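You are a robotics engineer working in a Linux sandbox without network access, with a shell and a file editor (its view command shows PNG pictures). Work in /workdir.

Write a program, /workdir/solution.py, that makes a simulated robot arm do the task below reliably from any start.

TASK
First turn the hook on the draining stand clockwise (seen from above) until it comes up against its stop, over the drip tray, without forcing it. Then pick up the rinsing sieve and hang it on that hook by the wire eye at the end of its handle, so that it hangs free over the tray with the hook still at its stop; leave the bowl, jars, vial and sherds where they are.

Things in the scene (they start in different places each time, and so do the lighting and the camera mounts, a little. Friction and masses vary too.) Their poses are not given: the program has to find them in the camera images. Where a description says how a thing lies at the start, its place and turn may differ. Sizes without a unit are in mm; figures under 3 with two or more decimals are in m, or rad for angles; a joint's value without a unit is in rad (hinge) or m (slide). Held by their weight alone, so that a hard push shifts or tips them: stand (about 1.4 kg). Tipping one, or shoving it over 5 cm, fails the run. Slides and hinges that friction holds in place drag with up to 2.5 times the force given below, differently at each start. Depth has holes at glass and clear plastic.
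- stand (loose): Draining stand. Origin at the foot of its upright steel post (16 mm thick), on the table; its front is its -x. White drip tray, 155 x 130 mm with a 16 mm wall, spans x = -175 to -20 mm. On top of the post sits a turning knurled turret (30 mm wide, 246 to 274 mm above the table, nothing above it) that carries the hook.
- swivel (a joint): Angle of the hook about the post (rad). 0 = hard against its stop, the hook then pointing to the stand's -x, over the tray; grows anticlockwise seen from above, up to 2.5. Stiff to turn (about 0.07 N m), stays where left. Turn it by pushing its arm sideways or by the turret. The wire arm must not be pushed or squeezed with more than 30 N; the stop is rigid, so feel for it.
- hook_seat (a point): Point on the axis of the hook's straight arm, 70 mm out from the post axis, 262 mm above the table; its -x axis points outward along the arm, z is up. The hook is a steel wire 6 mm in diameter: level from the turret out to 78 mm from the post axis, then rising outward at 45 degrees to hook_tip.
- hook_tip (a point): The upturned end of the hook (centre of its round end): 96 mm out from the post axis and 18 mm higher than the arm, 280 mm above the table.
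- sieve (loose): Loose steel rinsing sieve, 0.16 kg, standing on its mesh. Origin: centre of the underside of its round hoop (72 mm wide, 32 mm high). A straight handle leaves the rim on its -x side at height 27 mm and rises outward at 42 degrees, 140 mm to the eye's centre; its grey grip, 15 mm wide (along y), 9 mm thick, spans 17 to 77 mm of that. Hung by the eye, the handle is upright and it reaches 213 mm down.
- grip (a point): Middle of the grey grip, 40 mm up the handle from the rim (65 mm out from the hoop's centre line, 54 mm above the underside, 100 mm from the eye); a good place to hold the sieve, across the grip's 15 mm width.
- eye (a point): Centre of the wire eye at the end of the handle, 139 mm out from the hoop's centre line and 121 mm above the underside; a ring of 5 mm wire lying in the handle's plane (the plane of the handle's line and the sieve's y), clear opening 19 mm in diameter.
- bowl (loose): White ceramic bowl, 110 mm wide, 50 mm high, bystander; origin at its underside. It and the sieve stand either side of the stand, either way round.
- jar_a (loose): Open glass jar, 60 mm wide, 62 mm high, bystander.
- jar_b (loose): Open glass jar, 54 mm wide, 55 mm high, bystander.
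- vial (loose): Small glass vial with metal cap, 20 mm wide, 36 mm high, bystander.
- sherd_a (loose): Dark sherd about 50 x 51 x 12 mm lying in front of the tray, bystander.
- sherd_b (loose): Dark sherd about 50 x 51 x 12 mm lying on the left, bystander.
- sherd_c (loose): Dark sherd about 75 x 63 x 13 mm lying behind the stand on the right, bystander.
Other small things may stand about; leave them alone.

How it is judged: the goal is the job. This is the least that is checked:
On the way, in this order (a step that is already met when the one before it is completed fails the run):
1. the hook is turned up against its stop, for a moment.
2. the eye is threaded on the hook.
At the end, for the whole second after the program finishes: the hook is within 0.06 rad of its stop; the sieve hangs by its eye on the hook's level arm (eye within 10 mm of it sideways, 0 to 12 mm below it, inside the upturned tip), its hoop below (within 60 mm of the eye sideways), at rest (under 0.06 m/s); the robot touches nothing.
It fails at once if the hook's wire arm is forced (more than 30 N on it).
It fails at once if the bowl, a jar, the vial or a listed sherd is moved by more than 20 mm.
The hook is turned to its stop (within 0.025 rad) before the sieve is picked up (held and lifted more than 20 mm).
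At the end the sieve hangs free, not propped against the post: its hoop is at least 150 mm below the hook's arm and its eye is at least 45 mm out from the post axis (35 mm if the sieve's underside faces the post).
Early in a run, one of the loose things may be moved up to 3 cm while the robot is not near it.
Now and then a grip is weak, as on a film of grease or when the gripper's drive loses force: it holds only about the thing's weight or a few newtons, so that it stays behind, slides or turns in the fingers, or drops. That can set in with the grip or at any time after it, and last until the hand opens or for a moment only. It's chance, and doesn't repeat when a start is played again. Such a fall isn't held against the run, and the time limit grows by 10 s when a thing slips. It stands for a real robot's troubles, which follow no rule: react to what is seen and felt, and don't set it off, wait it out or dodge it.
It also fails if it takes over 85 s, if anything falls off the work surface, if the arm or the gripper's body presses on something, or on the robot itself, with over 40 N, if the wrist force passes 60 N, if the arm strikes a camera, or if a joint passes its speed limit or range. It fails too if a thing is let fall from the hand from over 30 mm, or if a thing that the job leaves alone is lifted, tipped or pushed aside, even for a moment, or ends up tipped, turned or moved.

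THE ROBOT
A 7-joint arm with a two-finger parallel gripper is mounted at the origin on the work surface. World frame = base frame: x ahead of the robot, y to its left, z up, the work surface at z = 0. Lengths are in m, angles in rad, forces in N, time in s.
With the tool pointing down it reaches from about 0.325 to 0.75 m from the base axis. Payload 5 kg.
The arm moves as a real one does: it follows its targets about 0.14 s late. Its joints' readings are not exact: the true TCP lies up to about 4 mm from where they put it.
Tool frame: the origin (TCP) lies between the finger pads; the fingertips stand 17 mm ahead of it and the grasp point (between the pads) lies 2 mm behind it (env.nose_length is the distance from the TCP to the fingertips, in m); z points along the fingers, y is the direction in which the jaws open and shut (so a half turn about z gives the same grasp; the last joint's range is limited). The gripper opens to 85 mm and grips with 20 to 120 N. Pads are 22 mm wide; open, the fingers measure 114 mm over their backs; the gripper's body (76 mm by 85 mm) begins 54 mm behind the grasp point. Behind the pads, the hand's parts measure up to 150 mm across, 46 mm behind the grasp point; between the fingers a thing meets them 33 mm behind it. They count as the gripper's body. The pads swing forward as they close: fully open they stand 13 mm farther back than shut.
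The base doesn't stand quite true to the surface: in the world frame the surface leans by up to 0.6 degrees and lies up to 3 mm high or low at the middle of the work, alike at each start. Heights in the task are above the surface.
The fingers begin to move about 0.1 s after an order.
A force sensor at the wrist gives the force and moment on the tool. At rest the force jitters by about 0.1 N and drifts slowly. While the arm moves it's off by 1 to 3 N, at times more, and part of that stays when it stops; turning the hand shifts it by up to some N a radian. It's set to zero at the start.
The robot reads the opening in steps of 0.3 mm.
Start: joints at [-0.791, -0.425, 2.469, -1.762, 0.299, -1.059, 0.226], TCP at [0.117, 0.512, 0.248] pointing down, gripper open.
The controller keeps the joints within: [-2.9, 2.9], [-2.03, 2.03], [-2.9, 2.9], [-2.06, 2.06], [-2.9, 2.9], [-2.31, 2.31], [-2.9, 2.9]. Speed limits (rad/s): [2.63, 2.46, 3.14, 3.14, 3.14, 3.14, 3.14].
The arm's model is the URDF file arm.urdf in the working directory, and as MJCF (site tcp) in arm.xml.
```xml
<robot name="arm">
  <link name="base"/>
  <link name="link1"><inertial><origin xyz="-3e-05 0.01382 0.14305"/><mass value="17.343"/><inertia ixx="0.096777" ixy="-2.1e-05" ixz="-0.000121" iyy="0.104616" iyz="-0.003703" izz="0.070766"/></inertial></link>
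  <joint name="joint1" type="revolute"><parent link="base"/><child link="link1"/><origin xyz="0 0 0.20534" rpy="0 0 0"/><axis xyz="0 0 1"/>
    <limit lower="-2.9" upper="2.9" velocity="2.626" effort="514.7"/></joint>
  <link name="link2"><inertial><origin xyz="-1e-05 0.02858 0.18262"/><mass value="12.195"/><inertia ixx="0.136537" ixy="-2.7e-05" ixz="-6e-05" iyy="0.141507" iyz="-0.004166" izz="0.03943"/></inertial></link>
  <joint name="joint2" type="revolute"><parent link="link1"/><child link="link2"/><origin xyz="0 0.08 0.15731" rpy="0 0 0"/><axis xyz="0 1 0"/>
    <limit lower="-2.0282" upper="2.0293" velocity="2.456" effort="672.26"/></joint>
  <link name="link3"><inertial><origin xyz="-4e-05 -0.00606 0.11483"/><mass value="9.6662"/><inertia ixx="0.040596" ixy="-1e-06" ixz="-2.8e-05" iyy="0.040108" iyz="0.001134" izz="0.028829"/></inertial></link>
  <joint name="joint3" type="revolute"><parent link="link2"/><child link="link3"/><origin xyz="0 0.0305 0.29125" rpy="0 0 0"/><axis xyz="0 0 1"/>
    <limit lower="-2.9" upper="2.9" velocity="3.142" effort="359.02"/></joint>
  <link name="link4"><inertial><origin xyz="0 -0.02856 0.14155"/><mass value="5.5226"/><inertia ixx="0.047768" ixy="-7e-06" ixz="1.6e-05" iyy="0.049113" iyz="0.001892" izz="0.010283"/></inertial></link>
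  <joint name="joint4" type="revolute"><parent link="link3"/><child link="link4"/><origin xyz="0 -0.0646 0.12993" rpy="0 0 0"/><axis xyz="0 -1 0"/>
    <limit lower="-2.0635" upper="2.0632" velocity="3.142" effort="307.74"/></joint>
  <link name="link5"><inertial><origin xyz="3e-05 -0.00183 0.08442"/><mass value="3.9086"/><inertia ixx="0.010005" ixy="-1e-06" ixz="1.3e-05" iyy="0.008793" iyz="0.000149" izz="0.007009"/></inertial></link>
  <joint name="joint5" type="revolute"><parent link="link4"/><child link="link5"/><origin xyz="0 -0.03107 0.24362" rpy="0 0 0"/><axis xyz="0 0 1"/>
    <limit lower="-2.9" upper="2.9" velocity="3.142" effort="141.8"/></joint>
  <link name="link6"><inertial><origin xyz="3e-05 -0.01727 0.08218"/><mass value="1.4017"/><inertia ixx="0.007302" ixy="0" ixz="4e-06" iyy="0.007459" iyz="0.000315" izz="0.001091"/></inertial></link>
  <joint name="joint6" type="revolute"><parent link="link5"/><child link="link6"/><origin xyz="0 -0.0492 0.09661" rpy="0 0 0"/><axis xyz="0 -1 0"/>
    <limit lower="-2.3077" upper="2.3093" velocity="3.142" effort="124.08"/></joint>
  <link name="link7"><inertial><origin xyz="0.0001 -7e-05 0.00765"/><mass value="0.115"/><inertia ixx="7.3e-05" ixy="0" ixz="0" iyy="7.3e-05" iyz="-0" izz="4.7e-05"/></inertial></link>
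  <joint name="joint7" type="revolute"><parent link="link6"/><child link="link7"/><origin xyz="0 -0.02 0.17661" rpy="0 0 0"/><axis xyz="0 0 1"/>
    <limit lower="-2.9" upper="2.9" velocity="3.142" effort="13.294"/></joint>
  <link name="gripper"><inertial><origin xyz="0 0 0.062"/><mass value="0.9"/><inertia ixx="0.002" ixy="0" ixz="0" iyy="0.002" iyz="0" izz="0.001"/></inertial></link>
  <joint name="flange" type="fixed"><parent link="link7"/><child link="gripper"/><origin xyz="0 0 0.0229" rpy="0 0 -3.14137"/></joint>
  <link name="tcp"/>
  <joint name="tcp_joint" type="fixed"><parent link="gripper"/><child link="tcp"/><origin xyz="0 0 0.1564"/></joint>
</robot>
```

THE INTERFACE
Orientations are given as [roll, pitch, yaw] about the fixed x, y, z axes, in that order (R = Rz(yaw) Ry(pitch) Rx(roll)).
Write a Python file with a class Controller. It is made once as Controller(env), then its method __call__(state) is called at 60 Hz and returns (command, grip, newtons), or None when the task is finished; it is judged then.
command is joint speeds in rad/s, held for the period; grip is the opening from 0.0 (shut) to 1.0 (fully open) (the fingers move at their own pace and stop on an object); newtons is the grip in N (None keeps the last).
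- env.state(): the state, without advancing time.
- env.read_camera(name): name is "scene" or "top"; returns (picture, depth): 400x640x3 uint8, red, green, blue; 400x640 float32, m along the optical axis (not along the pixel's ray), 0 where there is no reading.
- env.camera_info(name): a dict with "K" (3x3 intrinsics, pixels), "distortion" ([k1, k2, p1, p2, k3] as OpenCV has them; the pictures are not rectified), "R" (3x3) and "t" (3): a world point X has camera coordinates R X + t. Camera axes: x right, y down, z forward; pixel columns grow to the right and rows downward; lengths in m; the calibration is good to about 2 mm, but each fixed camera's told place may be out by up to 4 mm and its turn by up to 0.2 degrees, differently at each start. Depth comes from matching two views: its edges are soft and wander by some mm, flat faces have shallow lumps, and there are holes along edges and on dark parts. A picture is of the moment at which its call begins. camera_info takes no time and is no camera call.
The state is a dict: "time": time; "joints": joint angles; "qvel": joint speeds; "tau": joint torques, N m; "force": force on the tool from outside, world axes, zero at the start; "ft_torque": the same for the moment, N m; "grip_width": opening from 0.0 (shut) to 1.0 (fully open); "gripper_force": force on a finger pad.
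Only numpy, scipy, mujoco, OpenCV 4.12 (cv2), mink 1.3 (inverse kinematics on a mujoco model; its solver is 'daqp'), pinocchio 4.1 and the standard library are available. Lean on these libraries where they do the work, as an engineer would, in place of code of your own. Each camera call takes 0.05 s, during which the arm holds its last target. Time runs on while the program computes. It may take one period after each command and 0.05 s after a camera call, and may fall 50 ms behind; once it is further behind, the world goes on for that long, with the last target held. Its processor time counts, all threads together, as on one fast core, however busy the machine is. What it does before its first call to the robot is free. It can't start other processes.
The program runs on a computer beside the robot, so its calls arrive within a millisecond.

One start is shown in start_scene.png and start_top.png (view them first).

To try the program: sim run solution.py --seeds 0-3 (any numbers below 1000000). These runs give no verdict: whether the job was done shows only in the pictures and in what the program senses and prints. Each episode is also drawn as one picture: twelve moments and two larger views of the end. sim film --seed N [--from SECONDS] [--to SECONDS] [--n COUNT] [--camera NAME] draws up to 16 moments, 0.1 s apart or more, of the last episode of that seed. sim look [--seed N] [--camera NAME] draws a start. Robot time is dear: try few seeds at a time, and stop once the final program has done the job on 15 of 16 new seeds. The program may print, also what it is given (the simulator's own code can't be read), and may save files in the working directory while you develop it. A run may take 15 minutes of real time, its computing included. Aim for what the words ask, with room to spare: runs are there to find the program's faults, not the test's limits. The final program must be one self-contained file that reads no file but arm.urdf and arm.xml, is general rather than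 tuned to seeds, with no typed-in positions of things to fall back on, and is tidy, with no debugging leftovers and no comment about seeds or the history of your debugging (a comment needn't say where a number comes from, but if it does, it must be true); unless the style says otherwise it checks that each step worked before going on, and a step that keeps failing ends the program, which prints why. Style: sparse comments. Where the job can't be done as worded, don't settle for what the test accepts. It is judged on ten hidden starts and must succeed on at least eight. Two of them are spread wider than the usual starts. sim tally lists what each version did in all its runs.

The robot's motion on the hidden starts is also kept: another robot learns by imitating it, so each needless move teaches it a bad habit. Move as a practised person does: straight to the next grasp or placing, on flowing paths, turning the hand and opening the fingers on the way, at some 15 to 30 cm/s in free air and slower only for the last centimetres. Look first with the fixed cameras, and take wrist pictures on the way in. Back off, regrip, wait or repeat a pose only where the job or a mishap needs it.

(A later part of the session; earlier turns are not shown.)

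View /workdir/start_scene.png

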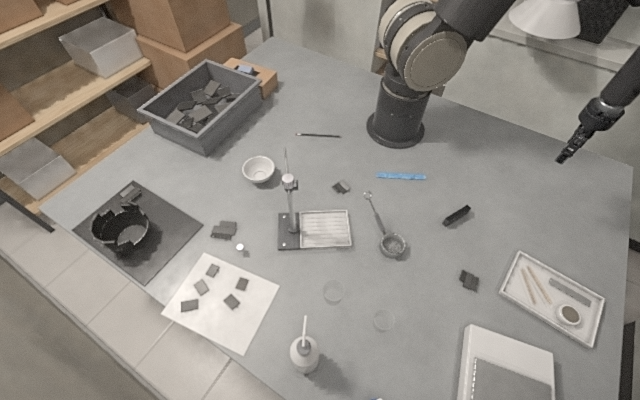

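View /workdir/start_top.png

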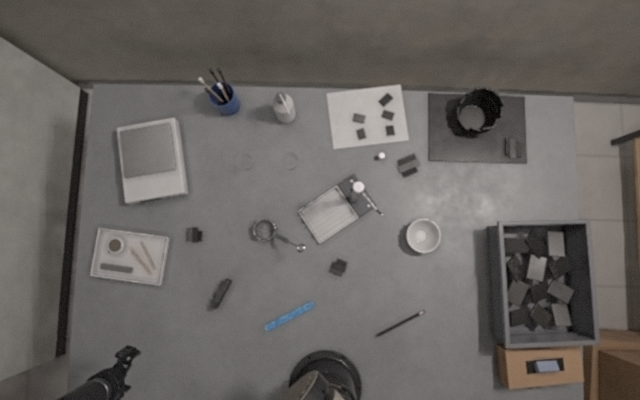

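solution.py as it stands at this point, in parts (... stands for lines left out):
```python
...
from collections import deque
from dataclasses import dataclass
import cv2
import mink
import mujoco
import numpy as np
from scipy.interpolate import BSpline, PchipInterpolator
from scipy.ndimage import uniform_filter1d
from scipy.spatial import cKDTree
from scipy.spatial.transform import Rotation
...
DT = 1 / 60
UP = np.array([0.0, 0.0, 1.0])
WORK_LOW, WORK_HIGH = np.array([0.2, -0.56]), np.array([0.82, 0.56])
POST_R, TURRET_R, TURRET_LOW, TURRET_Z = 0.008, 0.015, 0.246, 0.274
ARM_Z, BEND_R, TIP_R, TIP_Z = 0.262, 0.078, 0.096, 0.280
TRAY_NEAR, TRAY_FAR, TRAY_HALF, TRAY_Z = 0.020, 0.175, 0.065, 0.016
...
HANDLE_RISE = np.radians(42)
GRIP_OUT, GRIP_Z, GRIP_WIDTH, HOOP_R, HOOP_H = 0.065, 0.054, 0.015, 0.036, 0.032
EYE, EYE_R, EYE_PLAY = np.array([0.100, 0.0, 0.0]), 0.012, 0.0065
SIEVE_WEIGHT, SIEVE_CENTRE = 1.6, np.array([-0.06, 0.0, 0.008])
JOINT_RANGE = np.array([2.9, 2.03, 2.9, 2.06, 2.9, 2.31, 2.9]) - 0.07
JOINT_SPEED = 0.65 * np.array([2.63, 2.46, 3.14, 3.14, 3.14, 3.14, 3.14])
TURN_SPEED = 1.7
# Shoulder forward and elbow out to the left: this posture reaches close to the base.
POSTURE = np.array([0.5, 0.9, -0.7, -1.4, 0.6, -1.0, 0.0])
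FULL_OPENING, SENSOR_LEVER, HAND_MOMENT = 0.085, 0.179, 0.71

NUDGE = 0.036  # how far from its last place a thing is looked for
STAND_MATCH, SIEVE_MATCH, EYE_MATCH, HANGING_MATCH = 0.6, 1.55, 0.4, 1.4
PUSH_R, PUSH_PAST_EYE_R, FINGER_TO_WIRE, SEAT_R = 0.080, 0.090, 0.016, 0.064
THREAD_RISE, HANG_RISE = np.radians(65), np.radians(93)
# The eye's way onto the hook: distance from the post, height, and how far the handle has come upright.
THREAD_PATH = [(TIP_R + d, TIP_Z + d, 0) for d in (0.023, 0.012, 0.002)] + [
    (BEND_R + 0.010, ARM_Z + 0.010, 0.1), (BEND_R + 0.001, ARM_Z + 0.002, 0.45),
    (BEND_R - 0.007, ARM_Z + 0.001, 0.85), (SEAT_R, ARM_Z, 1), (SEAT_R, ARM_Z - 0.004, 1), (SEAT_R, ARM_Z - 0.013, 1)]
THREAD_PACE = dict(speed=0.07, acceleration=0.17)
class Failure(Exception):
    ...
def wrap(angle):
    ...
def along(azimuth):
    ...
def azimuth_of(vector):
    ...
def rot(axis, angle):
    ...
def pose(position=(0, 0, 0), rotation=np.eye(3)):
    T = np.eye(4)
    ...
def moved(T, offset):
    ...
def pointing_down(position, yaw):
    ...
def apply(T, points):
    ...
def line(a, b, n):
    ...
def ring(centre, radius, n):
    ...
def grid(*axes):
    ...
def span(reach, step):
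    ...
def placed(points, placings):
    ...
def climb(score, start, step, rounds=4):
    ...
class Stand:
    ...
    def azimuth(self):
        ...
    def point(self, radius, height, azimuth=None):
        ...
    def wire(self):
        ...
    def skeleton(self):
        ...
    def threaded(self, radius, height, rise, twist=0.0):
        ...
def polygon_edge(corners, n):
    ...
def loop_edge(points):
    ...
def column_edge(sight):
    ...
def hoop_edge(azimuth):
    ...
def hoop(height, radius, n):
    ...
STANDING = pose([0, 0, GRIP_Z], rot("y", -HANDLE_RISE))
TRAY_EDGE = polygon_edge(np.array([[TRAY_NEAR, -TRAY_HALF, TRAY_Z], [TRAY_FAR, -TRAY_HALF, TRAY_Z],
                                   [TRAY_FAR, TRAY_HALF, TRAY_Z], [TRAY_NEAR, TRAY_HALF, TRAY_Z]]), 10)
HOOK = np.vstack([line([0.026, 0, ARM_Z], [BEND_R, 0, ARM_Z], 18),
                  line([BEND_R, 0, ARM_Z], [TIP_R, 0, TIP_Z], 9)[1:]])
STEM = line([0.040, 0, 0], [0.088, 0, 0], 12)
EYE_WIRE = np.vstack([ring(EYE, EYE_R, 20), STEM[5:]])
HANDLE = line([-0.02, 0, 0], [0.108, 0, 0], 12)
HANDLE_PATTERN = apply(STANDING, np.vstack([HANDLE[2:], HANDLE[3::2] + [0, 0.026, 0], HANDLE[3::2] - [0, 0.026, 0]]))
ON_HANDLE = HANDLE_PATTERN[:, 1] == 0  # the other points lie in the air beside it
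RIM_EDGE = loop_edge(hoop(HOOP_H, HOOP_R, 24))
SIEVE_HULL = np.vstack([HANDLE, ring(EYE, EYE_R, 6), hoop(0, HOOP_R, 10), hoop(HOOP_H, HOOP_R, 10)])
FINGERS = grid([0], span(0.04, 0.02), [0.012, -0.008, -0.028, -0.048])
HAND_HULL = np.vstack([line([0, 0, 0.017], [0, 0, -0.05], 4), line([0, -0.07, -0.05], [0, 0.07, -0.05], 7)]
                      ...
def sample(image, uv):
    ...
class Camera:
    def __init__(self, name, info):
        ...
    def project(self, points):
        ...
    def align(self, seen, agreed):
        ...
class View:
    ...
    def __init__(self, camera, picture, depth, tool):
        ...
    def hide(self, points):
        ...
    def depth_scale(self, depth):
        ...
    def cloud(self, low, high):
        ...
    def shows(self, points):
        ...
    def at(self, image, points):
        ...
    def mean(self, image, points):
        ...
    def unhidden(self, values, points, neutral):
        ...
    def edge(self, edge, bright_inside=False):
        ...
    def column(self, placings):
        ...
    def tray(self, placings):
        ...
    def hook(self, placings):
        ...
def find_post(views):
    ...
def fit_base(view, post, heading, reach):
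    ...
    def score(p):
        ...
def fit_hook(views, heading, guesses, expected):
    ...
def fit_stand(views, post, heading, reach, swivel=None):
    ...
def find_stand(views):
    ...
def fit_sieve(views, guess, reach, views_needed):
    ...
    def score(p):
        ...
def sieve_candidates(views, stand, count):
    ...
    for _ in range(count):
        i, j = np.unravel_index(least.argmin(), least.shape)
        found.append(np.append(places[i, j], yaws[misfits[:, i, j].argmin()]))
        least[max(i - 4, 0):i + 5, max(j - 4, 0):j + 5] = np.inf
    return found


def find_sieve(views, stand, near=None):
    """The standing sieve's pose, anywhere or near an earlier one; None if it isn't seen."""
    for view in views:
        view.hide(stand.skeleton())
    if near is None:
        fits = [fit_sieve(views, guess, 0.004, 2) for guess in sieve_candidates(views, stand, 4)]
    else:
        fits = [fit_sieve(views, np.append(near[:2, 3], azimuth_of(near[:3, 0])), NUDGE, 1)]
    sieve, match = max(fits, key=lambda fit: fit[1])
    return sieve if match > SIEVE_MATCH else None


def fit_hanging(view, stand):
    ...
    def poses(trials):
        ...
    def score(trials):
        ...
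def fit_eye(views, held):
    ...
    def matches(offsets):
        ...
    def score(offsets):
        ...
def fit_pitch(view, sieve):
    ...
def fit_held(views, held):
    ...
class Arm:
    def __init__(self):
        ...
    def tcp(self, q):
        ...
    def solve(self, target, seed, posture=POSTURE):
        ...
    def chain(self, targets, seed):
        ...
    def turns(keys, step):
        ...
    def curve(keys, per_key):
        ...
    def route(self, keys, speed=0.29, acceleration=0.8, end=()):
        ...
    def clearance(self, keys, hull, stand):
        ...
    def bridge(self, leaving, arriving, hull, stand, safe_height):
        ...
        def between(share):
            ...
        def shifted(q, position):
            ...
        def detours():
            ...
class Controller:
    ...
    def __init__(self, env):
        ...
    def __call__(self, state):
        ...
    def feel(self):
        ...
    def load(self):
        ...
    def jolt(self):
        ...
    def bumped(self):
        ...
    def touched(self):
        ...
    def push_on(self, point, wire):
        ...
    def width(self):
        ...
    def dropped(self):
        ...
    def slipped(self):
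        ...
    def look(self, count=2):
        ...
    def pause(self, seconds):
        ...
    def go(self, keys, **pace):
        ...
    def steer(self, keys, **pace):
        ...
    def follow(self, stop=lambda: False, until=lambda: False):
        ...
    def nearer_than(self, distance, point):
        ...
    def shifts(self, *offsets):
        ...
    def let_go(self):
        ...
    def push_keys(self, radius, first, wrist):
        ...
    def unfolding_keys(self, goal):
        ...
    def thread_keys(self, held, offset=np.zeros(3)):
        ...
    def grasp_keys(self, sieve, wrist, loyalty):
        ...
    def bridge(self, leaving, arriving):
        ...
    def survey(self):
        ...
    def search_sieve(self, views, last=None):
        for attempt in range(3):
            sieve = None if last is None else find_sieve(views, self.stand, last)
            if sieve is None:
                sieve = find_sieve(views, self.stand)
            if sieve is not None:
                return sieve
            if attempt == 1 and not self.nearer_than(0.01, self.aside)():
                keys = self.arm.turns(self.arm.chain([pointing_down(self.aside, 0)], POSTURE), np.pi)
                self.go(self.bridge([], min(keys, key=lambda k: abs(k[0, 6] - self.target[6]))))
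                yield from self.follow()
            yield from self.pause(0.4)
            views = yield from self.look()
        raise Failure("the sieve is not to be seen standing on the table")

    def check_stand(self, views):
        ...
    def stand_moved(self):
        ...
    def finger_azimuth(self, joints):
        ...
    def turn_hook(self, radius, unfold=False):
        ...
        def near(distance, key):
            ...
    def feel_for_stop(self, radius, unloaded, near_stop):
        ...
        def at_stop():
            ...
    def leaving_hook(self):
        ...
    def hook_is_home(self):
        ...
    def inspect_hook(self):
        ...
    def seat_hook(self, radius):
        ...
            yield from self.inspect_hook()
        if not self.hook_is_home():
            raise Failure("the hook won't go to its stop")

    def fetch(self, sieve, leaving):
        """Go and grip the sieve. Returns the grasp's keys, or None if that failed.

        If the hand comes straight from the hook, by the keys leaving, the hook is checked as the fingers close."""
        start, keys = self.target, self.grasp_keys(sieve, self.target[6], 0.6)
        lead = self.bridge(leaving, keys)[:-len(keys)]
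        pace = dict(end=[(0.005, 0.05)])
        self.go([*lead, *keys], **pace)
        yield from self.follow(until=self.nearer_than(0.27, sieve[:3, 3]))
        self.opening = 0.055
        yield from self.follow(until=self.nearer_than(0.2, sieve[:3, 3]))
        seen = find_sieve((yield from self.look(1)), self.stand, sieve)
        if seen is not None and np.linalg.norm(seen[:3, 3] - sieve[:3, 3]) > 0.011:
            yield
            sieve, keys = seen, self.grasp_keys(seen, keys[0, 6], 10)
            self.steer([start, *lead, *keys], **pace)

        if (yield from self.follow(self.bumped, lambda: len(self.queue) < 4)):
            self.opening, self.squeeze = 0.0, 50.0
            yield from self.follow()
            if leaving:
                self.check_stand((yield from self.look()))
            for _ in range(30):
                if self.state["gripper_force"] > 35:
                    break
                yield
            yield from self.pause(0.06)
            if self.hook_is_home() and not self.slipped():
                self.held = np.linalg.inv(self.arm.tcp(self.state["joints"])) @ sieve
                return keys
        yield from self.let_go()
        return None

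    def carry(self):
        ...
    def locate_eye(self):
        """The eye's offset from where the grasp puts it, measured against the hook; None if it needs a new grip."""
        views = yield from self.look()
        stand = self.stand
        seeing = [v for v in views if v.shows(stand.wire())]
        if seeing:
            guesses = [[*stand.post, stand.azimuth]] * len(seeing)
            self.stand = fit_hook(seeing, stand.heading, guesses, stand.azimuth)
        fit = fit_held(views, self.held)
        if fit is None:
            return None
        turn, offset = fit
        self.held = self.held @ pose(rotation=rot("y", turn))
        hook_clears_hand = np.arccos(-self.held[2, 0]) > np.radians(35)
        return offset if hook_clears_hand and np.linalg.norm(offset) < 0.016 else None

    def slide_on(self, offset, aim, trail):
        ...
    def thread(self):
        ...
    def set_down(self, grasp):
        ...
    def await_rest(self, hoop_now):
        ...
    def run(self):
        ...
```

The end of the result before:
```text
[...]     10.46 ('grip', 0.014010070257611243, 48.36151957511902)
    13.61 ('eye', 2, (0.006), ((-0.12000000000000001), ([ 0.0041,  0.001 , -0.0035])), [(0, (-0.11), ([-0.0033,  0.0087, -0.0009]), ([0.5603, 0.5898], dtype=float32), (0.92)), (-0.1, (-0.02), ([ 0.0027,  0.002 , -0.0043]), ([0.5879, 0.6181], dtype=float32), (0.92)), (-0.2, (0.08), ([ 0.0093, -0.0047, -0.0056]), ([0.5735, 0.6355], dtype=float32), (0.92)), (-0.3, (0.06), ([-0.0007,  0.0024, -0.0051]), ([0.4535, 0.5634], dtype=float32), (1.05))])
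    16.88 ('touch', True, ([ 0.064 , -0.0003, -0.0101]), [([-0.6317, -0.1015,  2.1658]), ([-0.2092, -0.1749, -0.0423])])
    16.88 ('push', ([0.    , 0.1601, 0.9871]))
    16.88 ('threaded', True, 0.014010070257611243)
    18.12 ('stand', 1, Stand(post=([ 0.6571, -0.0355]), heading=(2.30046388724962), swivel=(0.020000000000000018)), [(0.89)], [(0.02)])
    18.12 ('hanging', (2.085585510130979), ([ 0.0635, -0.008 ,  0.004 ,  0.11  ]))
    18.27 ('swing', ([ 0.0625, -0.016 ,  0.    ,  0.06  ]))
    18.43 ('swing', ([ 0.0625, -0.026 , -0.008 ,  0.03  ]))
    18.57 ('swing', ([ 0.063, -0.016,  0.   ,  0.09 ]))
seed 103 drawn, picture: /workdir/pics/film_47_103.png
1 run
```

```bash
cd /workdir && python - <<'E'
import cv2,numpy as np
im=cv2.imread('pics/part_5_103.png')
t=[cv2.resize(im[r*225+70:r*225+160,c*300+160:c*300+250],None,fx=4,fy=4,interpolation=cv2.INTER_CUBIC) for r in range(4) for c in range(4)]
cv2.imwrite('pics/z.png',np.vstack([np.hstack(t[i:i+4]) for i in range(0,16,4)]))
E
```

View /workdir/pics/z.png

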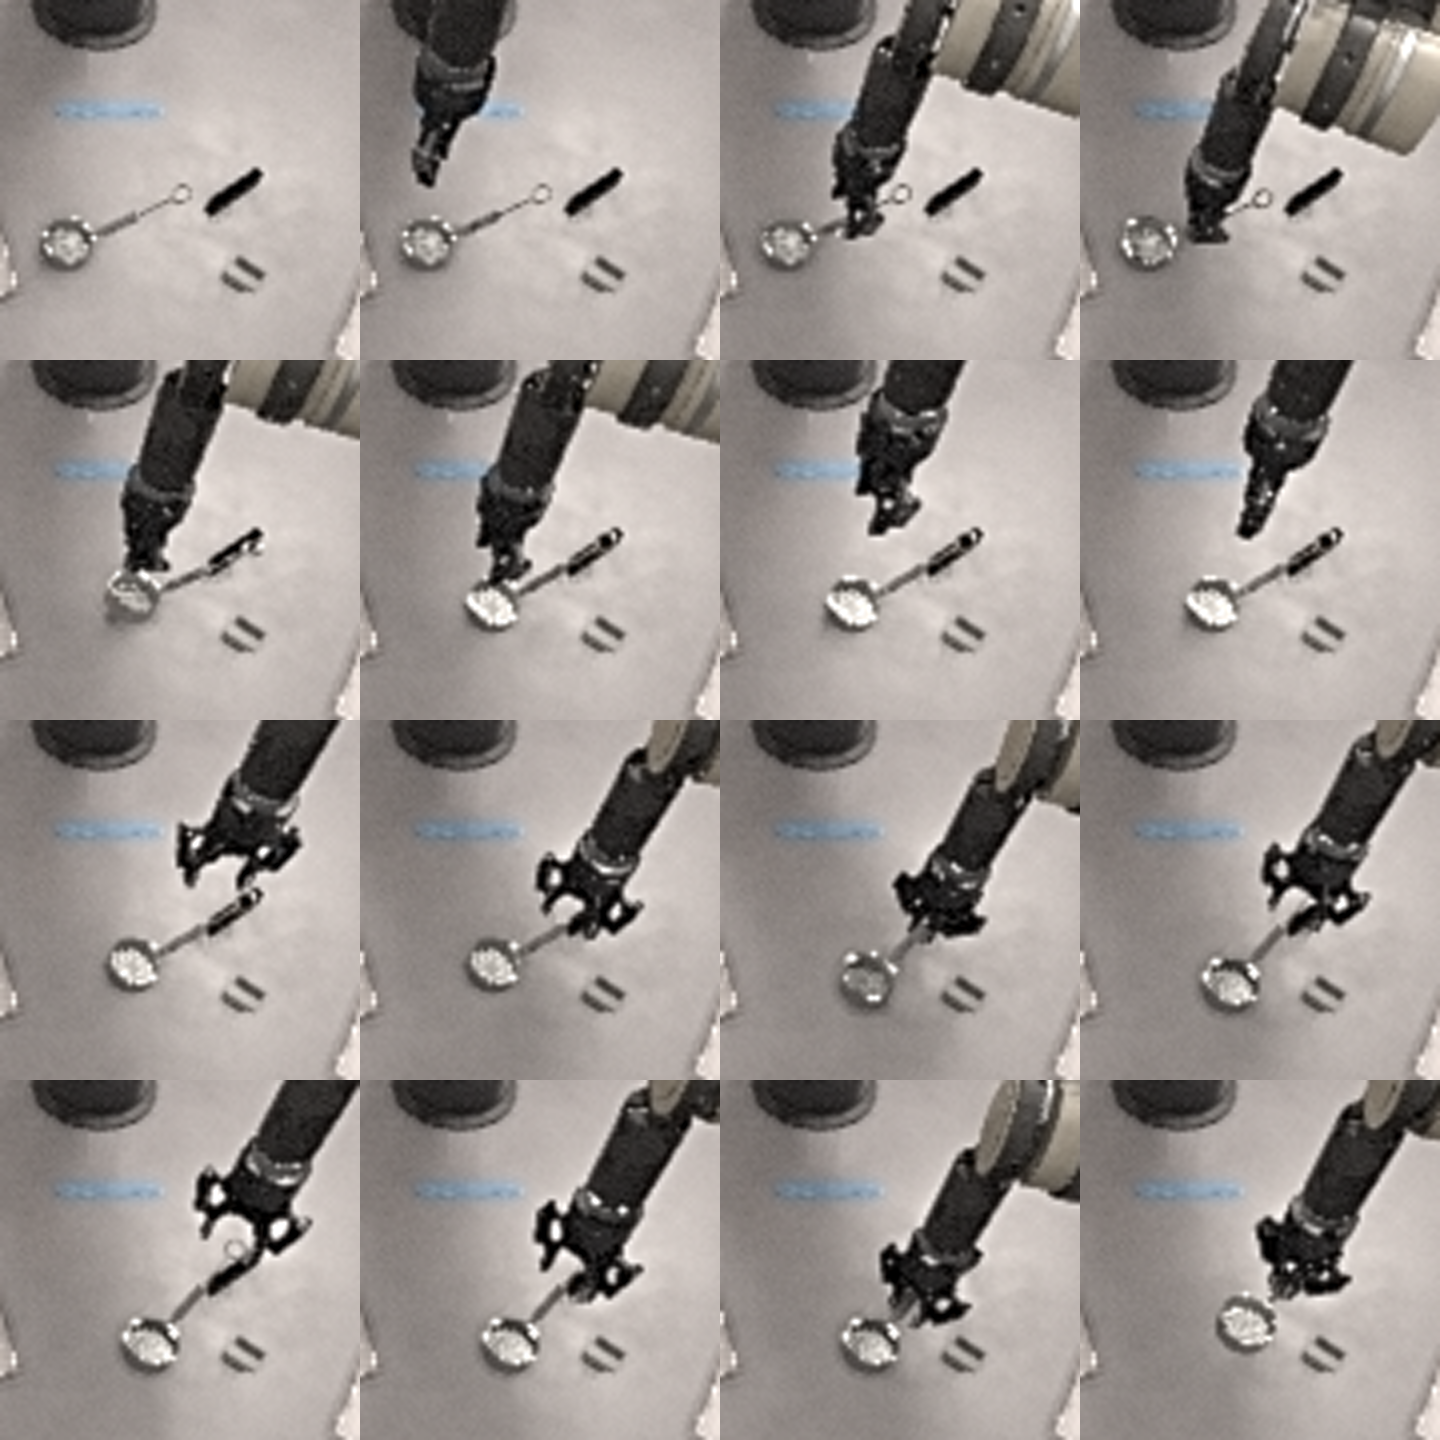

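```bash
cd /workdir && cp solution.py sol_v1.py && python - <<'E'
s=open('solution.py').read()
def R(a,b):
    global s
    assert s.count(a)==1,(s.count(a),a)
    s=s.replace(a,b)
R("STAND_MATCH, SIEVE_MATCH, EYE_MATCH, HANGING_MATCH = 0.6, 1.55, 0.4, 1.4","STAND_MATCH, SIEVE_MATCH, SURE_SIEVE_MATCH, EYE_MATCH, HANGING_MATCH = 0.6, 1.55, 1.9, 0.4, 1.4")
R("def find_sieve(views, stand, near=None):","def find_sieve(views, stand, near=None, least_match=SIEVE_MATCH):")
R("return sieve if match > SIEVE_MATCH else None","return sieve if match > least_match else None")
R('''        for attempt in range(3):
            sieve = None if last is None else find_sieve(views, self.stand, last)
            if sieve is None:
                sieve = find_sieve(views, self.stand)
''','''        """Find the standing sieve. If it was handled before, the arm may hide part of it and has to move aside."""
        for attempt in range(3):
            least = SURE_SIEVE_MATCH if last is not None and attempt < 2 else SIEVE_MATCH
            sieve = None if last is None else find_sieve(views, self.stand, last, SURE_SIEVE_MATCH)
            if sieve is None:
                sieve = find_sieve(views, self.stand, None, least)
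''')
R('''        seen = find_sieve((yield from self.look(1)), self.stand, sieve)
''','''        seen = find_sieve((yield from self.look(1)), self.stand, sieve) if leaving else None
''')
R('''If the hand comes straight from the hook, by the keys leaving, the hook is checked as the fingers close."""''',
'''If the hand comes straight from the hook, by the keys leaving, sieve and hook are checked on the way."""''')
open('solution.py','w').write(s)
E
cat > mk2.sh <<'E'
python - "$1" "${2:-None}" <<'P'
import sys
s=open('solution.py').read()
s=s.replace("    return sieve if match > least_match","    print('  sieve', [(f[0] is not None and np.append(f[0][:2, 3], azimuth_of(f[0][:3, 0])).round(3), round(float(f[1]), 2)) for f in fits])\n    return sieve if match > least_match")
s=s.replace("        turn, offset = fit\n","        turn, offset = fit\n        print('  eye', self.state['time'], fit)\n")
open(sys.argv[1]+'.py','w').write(s+"SLIP = "+sys.argv[2]+"\n"+open('tail.py').read())
P
E
sh mk2.sh d7 "(lambda s,p: p[2]>0.115, 18, 8)"; sim run d7.py --seeds 103
```

```text
seed 103: ran (29.35 s, 0.68 s of it while the program computed)
  peaks (forces smoothed over 0.04 s; joint_speed as a share of its limit): {'wrist_N': 19.54, 'joint_speed': 0.54}
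  printed:
      sieve [(array([0.455, 0.215, 2.196]), 2.06), (array([ 0.36 ,  0.293, -0.399]), 1.29), (array([ 0.537, -0.337,  0.778]), 1.0), (array([0.448, 0.233, 2.313]), 1.28)]
      sieve [(array([0.454, 0.216, 2.196]), 2.41)]
      sieve [(array([0.455, 0.215, 2.188]), 2.37)]
    The sieve is not on the hook; looking for it on the table.
      sieve [(array([0.464, 0.24 , 2.121]), 1.8)]
      sieve [(array([0.464, 0.24 , 2.121]), 1.8), (False, 0.0), (False, 0.0), (array([0.478, 0.228, 2.106]), 1.45)]
      sieve [(array([0.464, 0.24 , 2.121]), 1.82)]
      sieve [(array([0.464, 0.24 , 2.121]), 1.82), (array([0.445, 0.252, 2.078]), 1.46), (False, 0.0), (False, 0.0)]
      sieve [(array([0.464, 0.24 , 2.128]), 1.85)]
      sieve [(array([0.464, 0.24 , 2.128]), 1.85), (array([0.452, 0.257, 2.171]), 1.36), (array([ 0.366,  0.322, -0.239]), 1.29), (array([ 0.549, -0.336,  0.896]), 0.94)]
      eye 23.2 (np.float64(0.0), array([ 0.0013,  0.001 , -0.0021]))
    The sieve hangs on the hook, which is seen 0.02 rad from its stop.
    log L91520
    11.09 INJECT
seed 103 drawn, picture: /workdir/pics/film_48_103.png
1 run
```

```bash
cd /workdir && sed -i 's/= 0.6, 1.55, 1.9, 0.4, 1.4/= 0.6, 1.55, 1.75, 0.4, 1.4/' solution.py && sim run solution.py --seeds 104-107
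```

```text
seed 104: ran (18.82 s, 0.28 s of it while the program computed)
  peaks (forces smoothed over 0.04 s; joint_speed as a share of its limit): {'wrist_N': 10.81, 'joint_speed': 0.42}
  printed:
    The sieve hangs on the hook, which is seen 0.00 rad from its stop.
seed 105: ran (19.52 s, 0.22 s of it while the program computed)
  peaks (forces smoothed over 0.04 s; joint_speed as a share of its limit): {'wrist_N': 8.6, 'joint_speed': 0.42}
  printed:
    The sieve hangs on the hook, which is seen 0.01 rad from its stop.
seed 106: ran (20.12 s, 0.25 s of it while the program computed)
  peaks (forces smoothed over 0.04 s; joint_speed as a share of its limit): {'wrist_N': 8.93, 'joint_speed': 0.48}
  printed:
    The sieve hangs on the hook, which is seen -0.00 rad from its stop.
seed 107: ran (19.48 s, 0.3 s of it while the program computed)
  peaks (forces smoothed over 0.04 s; joint_speed as a share of its limit): {'wrist_N': 10.03, 'joint_speed': 0.44}
  printed:
    The sieve hangs on the hook, which is seen 0.01 rad from its stop.
seed 104 drawn, picture: /workdir/pics/film_52_104.png
seed 105 drawn, picture: /workdir/pics/film_52_105.png
seed 106 drawn, picture: /workdir/pics/film_52_106.png
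seed 107 drawn, picture: /workdir/pics/film_52_107.png
4 run
```

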